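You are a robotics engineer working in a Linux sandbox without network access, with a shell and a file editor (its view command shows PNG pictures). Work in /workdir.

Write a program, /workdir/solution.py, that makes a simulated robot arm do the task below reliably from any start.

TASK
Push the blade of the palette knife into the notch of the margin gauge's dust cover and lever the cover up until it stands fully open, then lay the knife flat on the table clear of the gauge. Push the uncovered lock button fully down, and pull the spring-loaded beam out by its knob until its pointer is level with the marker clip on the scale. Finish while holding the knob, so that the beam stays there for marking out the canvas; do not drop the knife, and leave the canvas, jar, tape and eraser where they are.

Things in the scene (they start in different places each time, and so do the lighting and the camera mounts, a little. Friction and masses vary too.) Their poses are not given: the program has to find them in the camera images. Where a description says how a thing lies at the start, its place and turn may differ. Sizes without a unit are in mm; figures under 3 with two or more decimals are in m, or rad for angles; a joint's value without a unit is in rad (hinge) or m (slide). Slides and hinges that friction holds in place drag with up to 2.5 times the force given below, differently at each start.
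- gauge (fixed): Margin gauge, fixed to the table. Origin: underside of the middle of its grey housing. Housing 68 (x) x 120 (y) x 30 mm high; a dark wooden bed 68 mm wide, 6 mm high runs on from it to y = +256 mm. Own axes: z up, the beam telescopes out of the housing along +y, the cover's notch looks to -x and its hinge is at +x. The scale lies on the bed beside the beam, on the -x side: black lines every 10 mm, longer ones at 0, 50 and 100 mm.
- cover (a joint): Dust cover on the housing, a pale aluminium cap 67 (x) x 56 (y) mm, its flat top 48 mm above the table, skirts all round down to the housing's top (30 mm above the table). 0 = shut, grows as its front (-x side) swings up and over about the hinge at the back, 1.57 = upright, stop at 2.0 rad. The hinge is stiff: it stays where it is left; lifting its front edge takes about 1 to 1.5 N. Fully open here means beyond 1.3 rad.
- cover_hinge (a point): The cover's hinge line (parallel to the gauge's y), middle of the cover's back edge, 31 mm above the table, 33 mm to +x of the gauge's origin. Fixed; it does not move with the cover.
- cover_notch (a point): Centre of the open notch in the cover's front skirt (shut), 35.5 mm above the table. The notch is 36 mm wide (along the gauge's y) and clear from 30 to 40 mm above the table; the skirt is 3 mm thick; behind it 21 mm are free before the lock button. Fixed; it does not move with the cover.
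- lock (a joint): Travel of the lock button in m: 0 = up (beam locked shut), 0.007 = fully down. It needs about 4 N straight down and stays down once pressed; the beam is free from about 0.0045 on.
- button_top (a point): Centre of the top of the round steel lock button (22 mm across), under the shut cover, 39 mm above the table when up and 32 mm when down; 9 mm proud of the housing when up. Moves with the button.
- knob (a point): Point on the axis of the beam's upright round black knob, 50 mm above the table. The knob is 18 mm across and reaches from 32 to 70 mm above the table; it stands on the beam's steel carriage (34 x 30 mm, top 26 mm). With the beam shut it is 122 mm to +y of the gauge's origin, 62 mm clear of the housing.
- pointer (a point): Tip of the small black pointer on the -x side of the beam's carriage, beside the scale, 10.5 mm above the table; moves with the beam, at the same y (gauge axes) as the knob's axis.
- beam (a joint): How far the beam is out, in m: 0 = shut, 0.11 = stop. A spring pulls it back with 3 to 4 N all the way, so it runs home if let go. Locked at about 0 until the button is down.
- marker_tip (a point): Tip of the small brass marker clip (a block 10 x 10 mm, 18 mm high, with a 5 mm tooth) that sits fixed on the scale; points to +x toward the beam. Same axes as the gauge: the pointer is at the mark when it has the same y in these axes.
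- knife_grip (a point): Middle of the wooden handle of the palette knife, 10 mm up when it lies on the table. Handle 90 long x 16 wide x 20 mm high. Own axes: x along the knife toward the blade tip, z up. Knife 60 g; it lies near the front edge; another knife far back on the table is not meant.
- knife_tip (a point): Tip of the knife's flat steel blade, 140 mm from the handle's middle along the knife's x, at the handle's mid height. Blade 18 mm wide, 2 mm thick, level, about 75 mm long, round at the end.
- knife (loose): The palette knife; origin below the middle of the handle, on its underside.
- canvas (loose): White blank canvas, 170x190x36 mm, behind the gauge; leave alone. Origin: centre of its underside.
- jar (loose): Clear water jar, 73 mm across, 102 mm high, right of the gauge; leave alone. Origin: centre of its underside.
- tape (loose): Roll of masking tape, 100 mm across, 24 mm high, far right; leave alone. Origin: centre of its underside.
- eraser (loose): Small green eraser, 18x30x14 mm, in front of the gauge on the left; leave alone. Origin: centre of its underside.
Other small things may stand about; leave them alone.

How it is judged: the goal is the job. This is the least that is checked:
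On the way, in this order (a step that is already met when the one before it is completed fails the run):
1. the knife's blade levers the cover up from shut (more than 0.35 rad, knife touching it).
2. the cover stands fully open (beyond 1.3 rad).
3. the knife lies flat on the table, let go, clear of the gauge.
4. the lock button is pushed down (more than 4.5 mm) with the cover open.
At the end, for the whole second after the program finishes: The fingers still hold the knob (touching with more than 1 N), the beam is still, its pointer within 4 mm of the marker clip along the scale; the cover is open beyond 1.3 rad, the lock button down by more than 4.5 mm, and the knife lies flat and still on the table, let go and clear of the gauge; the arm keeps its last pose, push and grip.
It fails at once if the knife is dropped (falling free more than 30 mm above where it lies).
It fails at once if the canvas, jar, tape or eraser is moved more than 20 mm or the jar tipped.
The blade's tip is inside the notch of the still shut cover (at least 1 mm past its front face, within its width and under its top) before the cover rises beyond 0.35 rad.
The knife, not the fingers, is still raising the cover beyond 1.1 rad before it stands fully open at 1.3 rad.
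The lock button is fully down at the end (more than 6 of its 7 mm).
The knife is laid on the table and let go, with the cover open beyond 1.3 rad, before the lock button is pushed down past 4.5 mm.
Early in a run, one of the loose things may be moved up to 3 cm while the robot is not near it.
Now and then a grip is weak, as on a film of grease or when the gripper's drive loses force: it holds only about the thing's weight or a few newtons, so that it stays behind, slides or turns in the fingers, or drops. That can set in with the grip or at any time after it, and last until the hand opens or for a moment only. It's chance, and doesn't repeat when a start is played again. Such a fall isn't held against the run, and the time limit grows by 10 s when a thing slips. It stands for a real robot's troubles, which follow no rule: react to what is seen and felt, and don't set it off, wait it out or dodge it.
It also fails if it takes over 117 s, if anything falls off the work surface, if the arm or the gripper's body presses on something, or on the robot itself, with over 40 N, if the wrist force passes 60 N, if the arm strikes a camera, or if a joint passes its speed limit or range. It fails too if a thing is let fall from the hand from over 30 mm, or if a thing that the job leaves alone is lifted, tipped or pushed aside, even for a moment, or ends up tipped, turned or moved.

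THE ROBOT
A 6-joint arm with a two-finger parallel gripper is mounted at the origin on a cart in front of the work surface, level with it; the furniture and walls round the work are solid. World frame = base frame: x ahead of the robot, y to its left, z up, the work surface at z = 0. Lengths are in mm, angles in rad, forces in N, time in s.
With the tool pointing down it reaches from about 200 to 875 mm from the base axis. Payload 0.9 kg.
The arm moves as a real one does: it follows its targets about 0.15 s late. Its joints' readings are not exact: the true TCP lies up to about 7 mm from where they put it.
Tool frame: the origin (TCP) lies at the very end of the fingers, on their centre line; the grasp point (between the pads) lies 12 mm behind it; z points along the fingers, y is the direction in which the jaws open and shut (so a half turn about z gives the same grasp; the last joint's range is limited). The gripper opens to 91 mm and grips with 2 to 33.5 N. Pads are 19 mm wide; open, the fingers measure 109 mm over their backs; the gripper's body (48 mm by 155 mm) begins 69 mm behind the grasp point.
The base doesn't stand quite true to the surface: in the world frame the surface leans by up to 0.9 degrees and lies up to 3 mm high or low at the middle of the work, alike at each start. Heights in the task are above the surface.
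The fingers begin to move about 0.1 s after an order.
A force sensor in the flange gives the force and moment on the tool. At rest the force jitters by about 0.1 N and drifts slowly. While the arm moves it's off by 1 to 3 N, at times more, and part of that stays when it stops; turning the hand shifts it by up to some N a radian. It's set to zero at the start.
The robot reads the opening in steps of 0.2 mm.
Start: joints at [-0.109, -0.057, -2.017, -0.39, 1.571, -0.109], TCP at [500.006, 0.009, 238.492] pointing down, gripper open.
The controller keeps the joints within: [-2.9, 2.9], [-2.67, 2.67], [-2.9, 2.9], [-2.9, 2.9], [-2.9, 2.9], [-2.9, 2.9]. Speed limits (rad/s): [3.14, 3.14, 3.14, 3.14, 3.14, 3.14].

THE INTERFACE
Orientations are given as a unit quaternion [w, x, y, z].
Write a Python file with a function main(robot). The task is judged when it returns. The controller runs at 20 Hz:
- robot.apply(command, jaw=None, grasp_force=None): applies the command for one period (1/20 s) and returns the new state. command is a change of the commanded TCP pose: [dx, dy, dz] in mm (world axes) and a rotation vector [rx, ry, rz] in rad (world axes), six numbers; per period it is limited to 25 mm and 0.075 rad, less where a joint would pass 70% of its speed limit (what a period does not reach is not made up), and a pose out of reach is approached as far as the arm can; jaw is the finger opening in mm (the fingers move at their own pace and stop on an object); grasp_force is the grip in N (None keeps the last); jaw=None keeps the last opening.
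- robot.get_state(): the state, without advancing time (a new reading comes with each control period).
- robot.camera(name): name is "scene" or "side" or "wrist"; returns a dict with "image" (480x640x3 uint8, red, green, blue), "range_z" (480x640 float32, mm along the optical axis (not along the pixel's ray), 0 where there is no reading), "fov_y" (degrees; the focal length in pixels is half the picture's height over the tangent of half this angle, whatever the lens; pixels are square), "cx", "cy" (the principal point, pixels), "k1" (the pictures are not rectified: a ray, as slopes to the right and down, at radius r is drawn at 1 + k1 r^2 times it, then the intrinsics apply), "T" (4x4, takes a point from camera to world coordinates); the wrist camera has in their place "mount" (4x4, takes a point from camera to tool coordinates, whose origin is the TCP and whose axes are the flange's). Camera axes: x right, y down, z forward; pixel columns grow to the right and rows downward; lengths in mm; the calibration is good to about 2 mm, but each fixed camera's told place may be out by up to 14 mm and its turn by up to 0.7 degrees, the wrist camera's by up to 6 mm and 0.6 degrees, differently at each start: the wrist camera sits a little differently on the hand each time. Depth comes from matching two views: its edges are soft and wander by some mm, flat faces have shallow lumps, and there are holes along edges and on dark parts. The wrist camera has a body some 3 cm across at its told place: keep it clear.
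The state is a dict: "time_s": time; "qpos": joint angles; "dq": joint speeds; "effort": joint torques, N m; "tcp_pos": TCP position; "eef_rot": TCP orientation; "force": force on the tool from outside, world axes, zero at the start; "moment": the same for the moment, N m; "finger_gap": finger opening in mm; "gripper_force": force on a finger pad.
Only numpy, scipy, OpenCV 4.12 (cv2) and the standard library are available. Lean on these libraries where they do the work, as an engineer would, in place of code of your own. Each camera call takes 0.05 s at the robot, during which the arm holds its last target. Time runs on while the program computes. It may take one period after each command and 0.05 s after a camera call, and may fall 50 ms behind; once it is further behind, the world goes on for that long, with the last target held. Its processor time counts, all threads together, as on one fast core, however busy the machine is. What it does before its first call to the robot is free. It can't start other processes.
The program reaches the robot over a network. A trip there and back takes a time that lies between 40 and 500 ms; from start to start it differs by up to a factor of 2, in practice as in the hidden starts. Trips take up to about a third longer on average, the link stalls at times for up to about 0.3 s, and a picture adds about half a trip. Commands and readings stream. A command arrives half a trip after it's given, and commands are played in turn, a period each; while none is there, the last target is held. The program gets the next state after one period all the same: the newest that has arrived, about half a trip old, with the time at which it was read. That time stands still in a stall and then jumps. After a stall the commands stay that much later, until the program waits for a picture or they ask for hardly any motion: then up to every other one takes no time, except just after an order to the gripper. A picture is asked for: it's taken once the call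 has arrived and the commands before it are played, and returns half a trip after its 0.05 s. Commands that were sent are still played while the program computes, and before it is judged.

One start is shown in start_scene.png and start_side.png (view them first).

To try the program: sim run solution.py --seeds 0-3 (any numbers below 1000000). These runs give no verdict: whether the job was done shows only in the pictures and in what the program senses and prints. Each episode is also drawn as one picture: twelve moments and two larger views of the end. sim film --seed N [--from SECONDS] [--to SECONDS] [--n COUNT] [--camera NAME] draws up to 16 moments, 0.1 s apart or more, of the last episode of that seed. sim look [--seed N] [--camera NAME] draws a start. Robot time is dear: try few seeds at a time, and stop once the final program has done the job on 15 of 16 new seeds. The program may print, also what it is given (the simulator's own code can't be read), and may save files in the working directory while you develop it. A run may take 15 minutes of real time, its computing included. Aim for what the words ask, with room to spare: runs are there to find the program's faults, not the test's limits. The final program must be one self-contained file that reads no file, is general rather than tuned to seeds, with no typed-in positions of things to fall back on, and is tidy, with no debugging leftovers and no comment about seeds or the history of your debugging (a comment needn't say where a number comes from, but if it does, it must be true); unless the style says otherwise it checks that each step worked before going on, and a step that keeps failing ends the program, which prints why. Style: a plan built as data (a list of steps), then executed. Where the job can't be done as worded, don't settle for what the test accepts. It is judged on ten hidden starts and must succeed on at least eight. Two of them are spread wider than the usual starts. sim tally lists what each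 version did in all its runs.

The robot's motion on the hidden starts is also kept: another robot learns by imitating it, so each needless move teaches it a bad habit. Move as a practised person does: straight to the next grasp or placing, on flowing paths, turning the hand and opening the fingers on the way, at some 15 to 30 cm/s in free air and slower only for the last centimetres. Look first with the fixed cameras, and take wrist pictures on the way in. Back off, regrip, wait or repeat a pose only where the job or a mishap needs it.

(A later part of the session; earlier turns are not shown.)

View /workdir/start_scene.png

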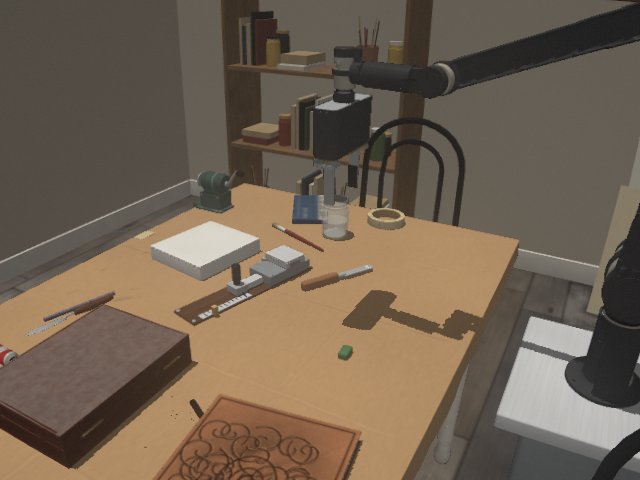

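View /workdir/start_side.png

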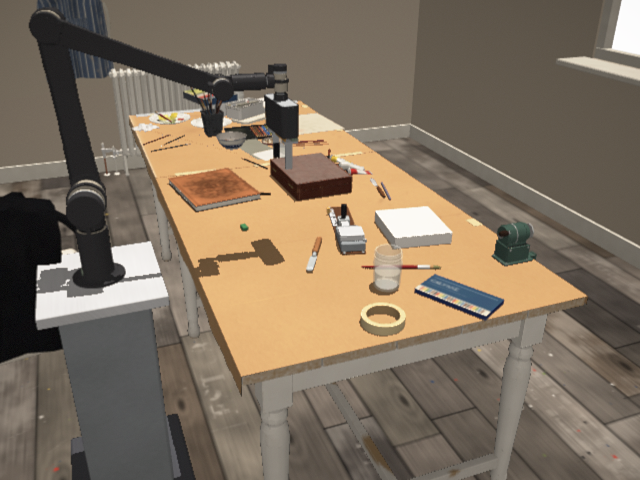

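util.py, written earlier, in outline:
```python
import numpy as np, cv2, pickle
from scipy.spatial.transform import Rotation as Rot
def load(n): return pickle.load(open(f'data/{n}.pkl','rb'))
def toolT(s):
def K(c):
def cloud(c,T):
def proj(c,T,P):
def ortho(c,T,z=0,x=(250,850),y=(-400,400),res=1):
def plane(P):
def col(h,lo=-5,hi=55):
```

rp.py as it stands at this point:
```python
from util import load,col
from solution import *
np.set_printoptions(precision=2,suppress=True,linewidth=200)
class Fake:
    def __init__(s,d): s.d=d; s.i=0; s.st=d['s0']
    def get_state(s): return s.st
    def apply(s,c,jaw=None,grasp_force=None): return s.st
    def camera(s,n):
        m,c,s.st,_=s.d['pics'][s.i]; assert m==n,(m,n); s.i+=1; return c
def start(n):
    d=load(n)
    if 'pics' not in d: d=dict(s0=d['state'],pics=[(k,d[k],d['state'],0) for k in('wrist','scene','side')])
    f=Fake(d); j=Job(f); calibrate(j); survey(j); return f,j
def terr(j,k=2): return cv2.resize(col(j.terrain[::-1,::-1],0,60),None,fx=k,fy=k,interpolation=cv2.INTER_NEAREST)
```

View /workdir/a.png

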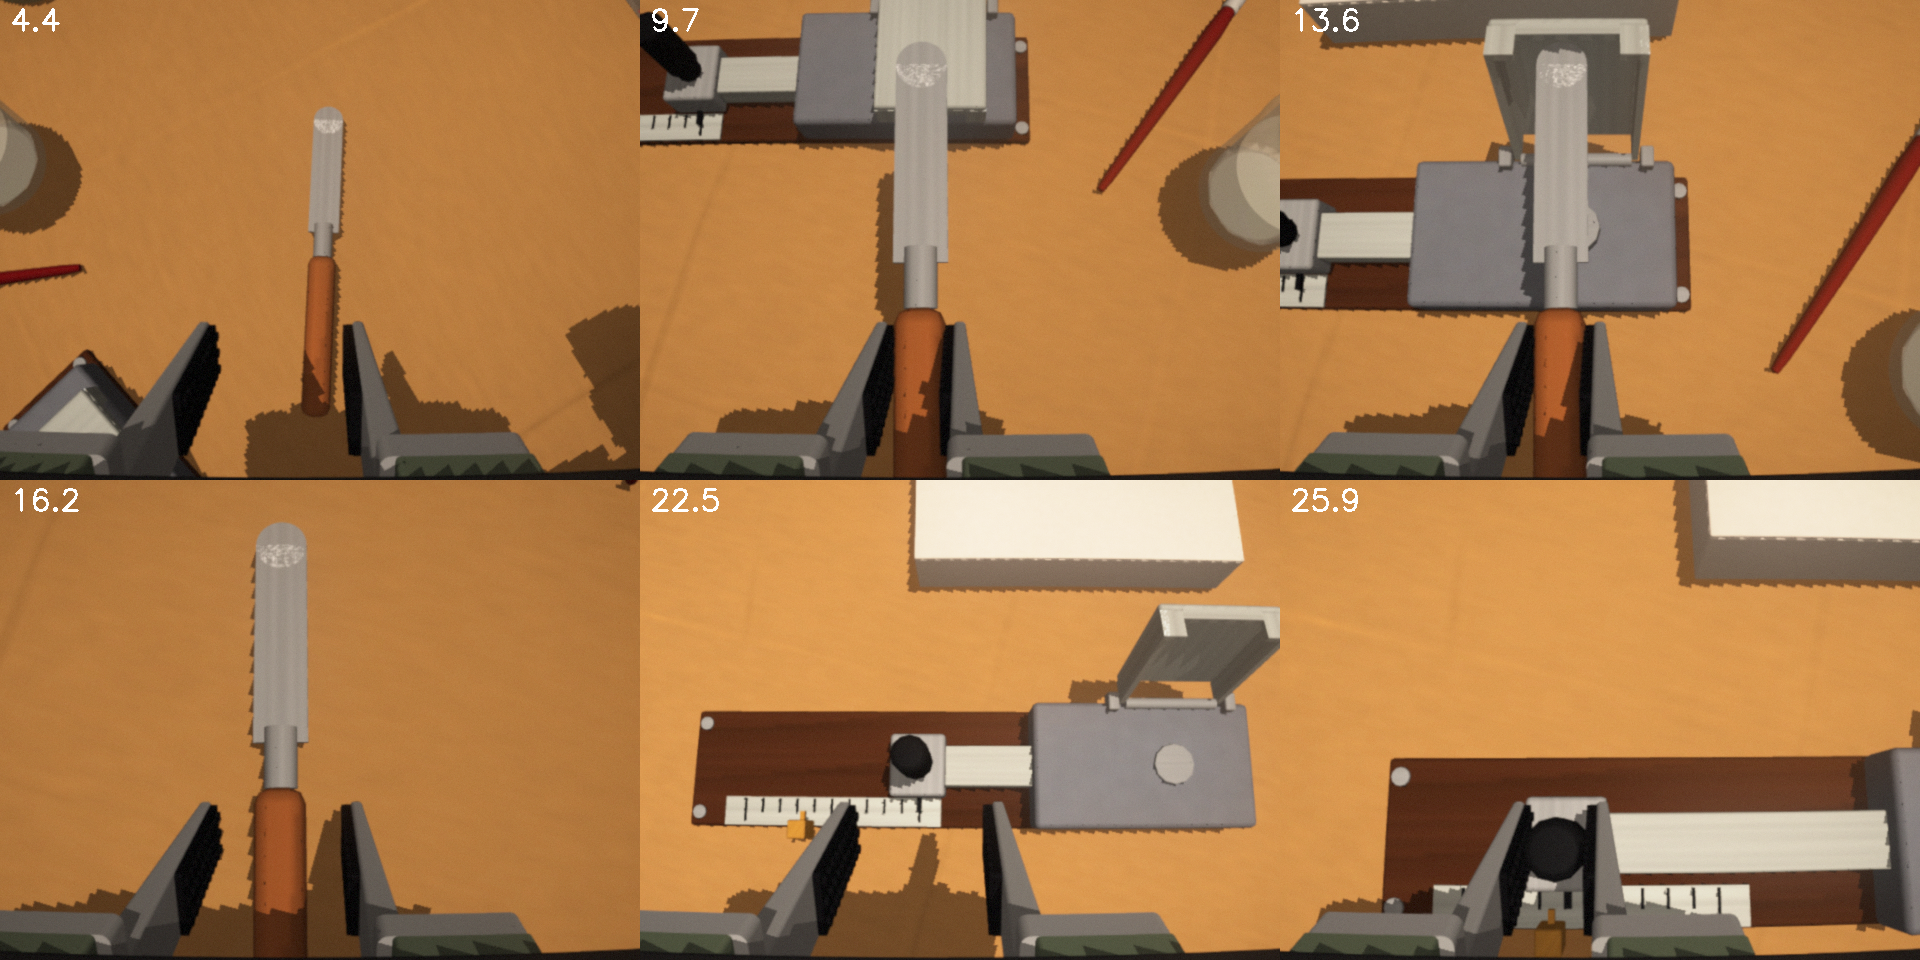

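```bash
cd /workdir; cat >> rp.py <<'E'
from util import proj
def overlay(c,cam,G,extra=(),k=2):
    im=cv2.resize(c['image'][...,::-1],None,fx=k,fy=k,interpolation=cv2.INTER_CUBIC)
    for x0,x1,y0,y1,h in list(GAUGE_FIXED)+list(extra):
        uv=proj(c,cam,to_world(G,[[x0,y0,h],[x1,y0,h],[x1,y1,h],[x0,y1,h]]));cv2.polylines(im,[((uv+.5)*k).astype(np.int32)],True,(0,255,0),1)
    return im
def wrist(f,j,i):
    f.i=i%len(f.d['pics']);j.look();return f.d['pics'][i][1],j.view.hand@j.mount
E
python3 - <<'E'
from rp import *
f,j=start('r1');ims=[]
pr=lambda:print(j.gauge[:3,3],np.degrees(heading(j.gauge)),j.view.plane*[100,100,1],to_local(j.gauge,j.view.hand[:3,3]))
wrist(f,j,4);j.locate_gauge(GAUGE_SHUT);pr()
c,cam=wrist(f,j,7);j.locate_gauge(GAUGE_ANY);pr();m=marker_y(j.view,j.gauge)
ims.append(overlay(c,cam,j.gauge,GAUGE_BEAM+[(-40,-30,m-5,m+5,18)]))
x,y,z=to_local(j.gauge,j.view.points).T;t=(abs(x+35)<12)&(abs(z-18)<3.5)&(y>122)&(y<240);print(m,np.percentile(x[t],[2,50,98]),np.percentile(y[t],[2,25,50,75,98]),t.sum())
def hp(c,cam):
    im=np.zeros((480,640,3),np.uint8);uv=proj(c,cam,j.view.points).round().astype(int).clip(0,[639,479]);im[uv[:,1],uv[:,0]]=col(j.view.relief[:,2:],0,40)[:,0];return cv2.resize(im,None,fx=2,fy=2,interpolation=0)
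ims.append(hp(c,cam))
c,cam=wrist(f,j,8);pr();ims.append(overlay(c,cam,j.gauge,[(-40,-30,m-5,m+5,18)]));ims.append(hp(c,cam))
x,y,z=to_local(j.gauge,j.view.points).T;t=(abs(x+35)<12)&(abs(z-18)<3.5)&(y>122)&(y<240);print(np.percentile(x[t],[2,50,98]),np.percentile(y[t],[2,25,50,75,98]),t.sum())
cv2.imwrite('a.png',np.vstack([ims[0][400:800],ims[1][400:800],ims[2][500:],ims[3][500:]]))
E
```

View /workdir/a.png

```text
[671.89 -82.59   1.21] 15.085054928680519 [-0.02 -0.3   1.11] [-149.16  -18.74  109.36]
[669.28 -85.41  -0.86] 14.796626078384223 [-0.51 -0.62  2.02] [-33.25 110.37 126.76]
182.08275077956588 [-38.98 -34.13 -29.98] [181.17 181.71 182.09 184.42 190.78] 112
[669.28 -85.41  -0.86] 14.796626078384223 [-0.56 -0.74  2.12] [  5.83 180.92  42.12]
[-37.34 -30.02 -29.37] [182.2  184.26 186.75 189.29 191.1 ] 155
```

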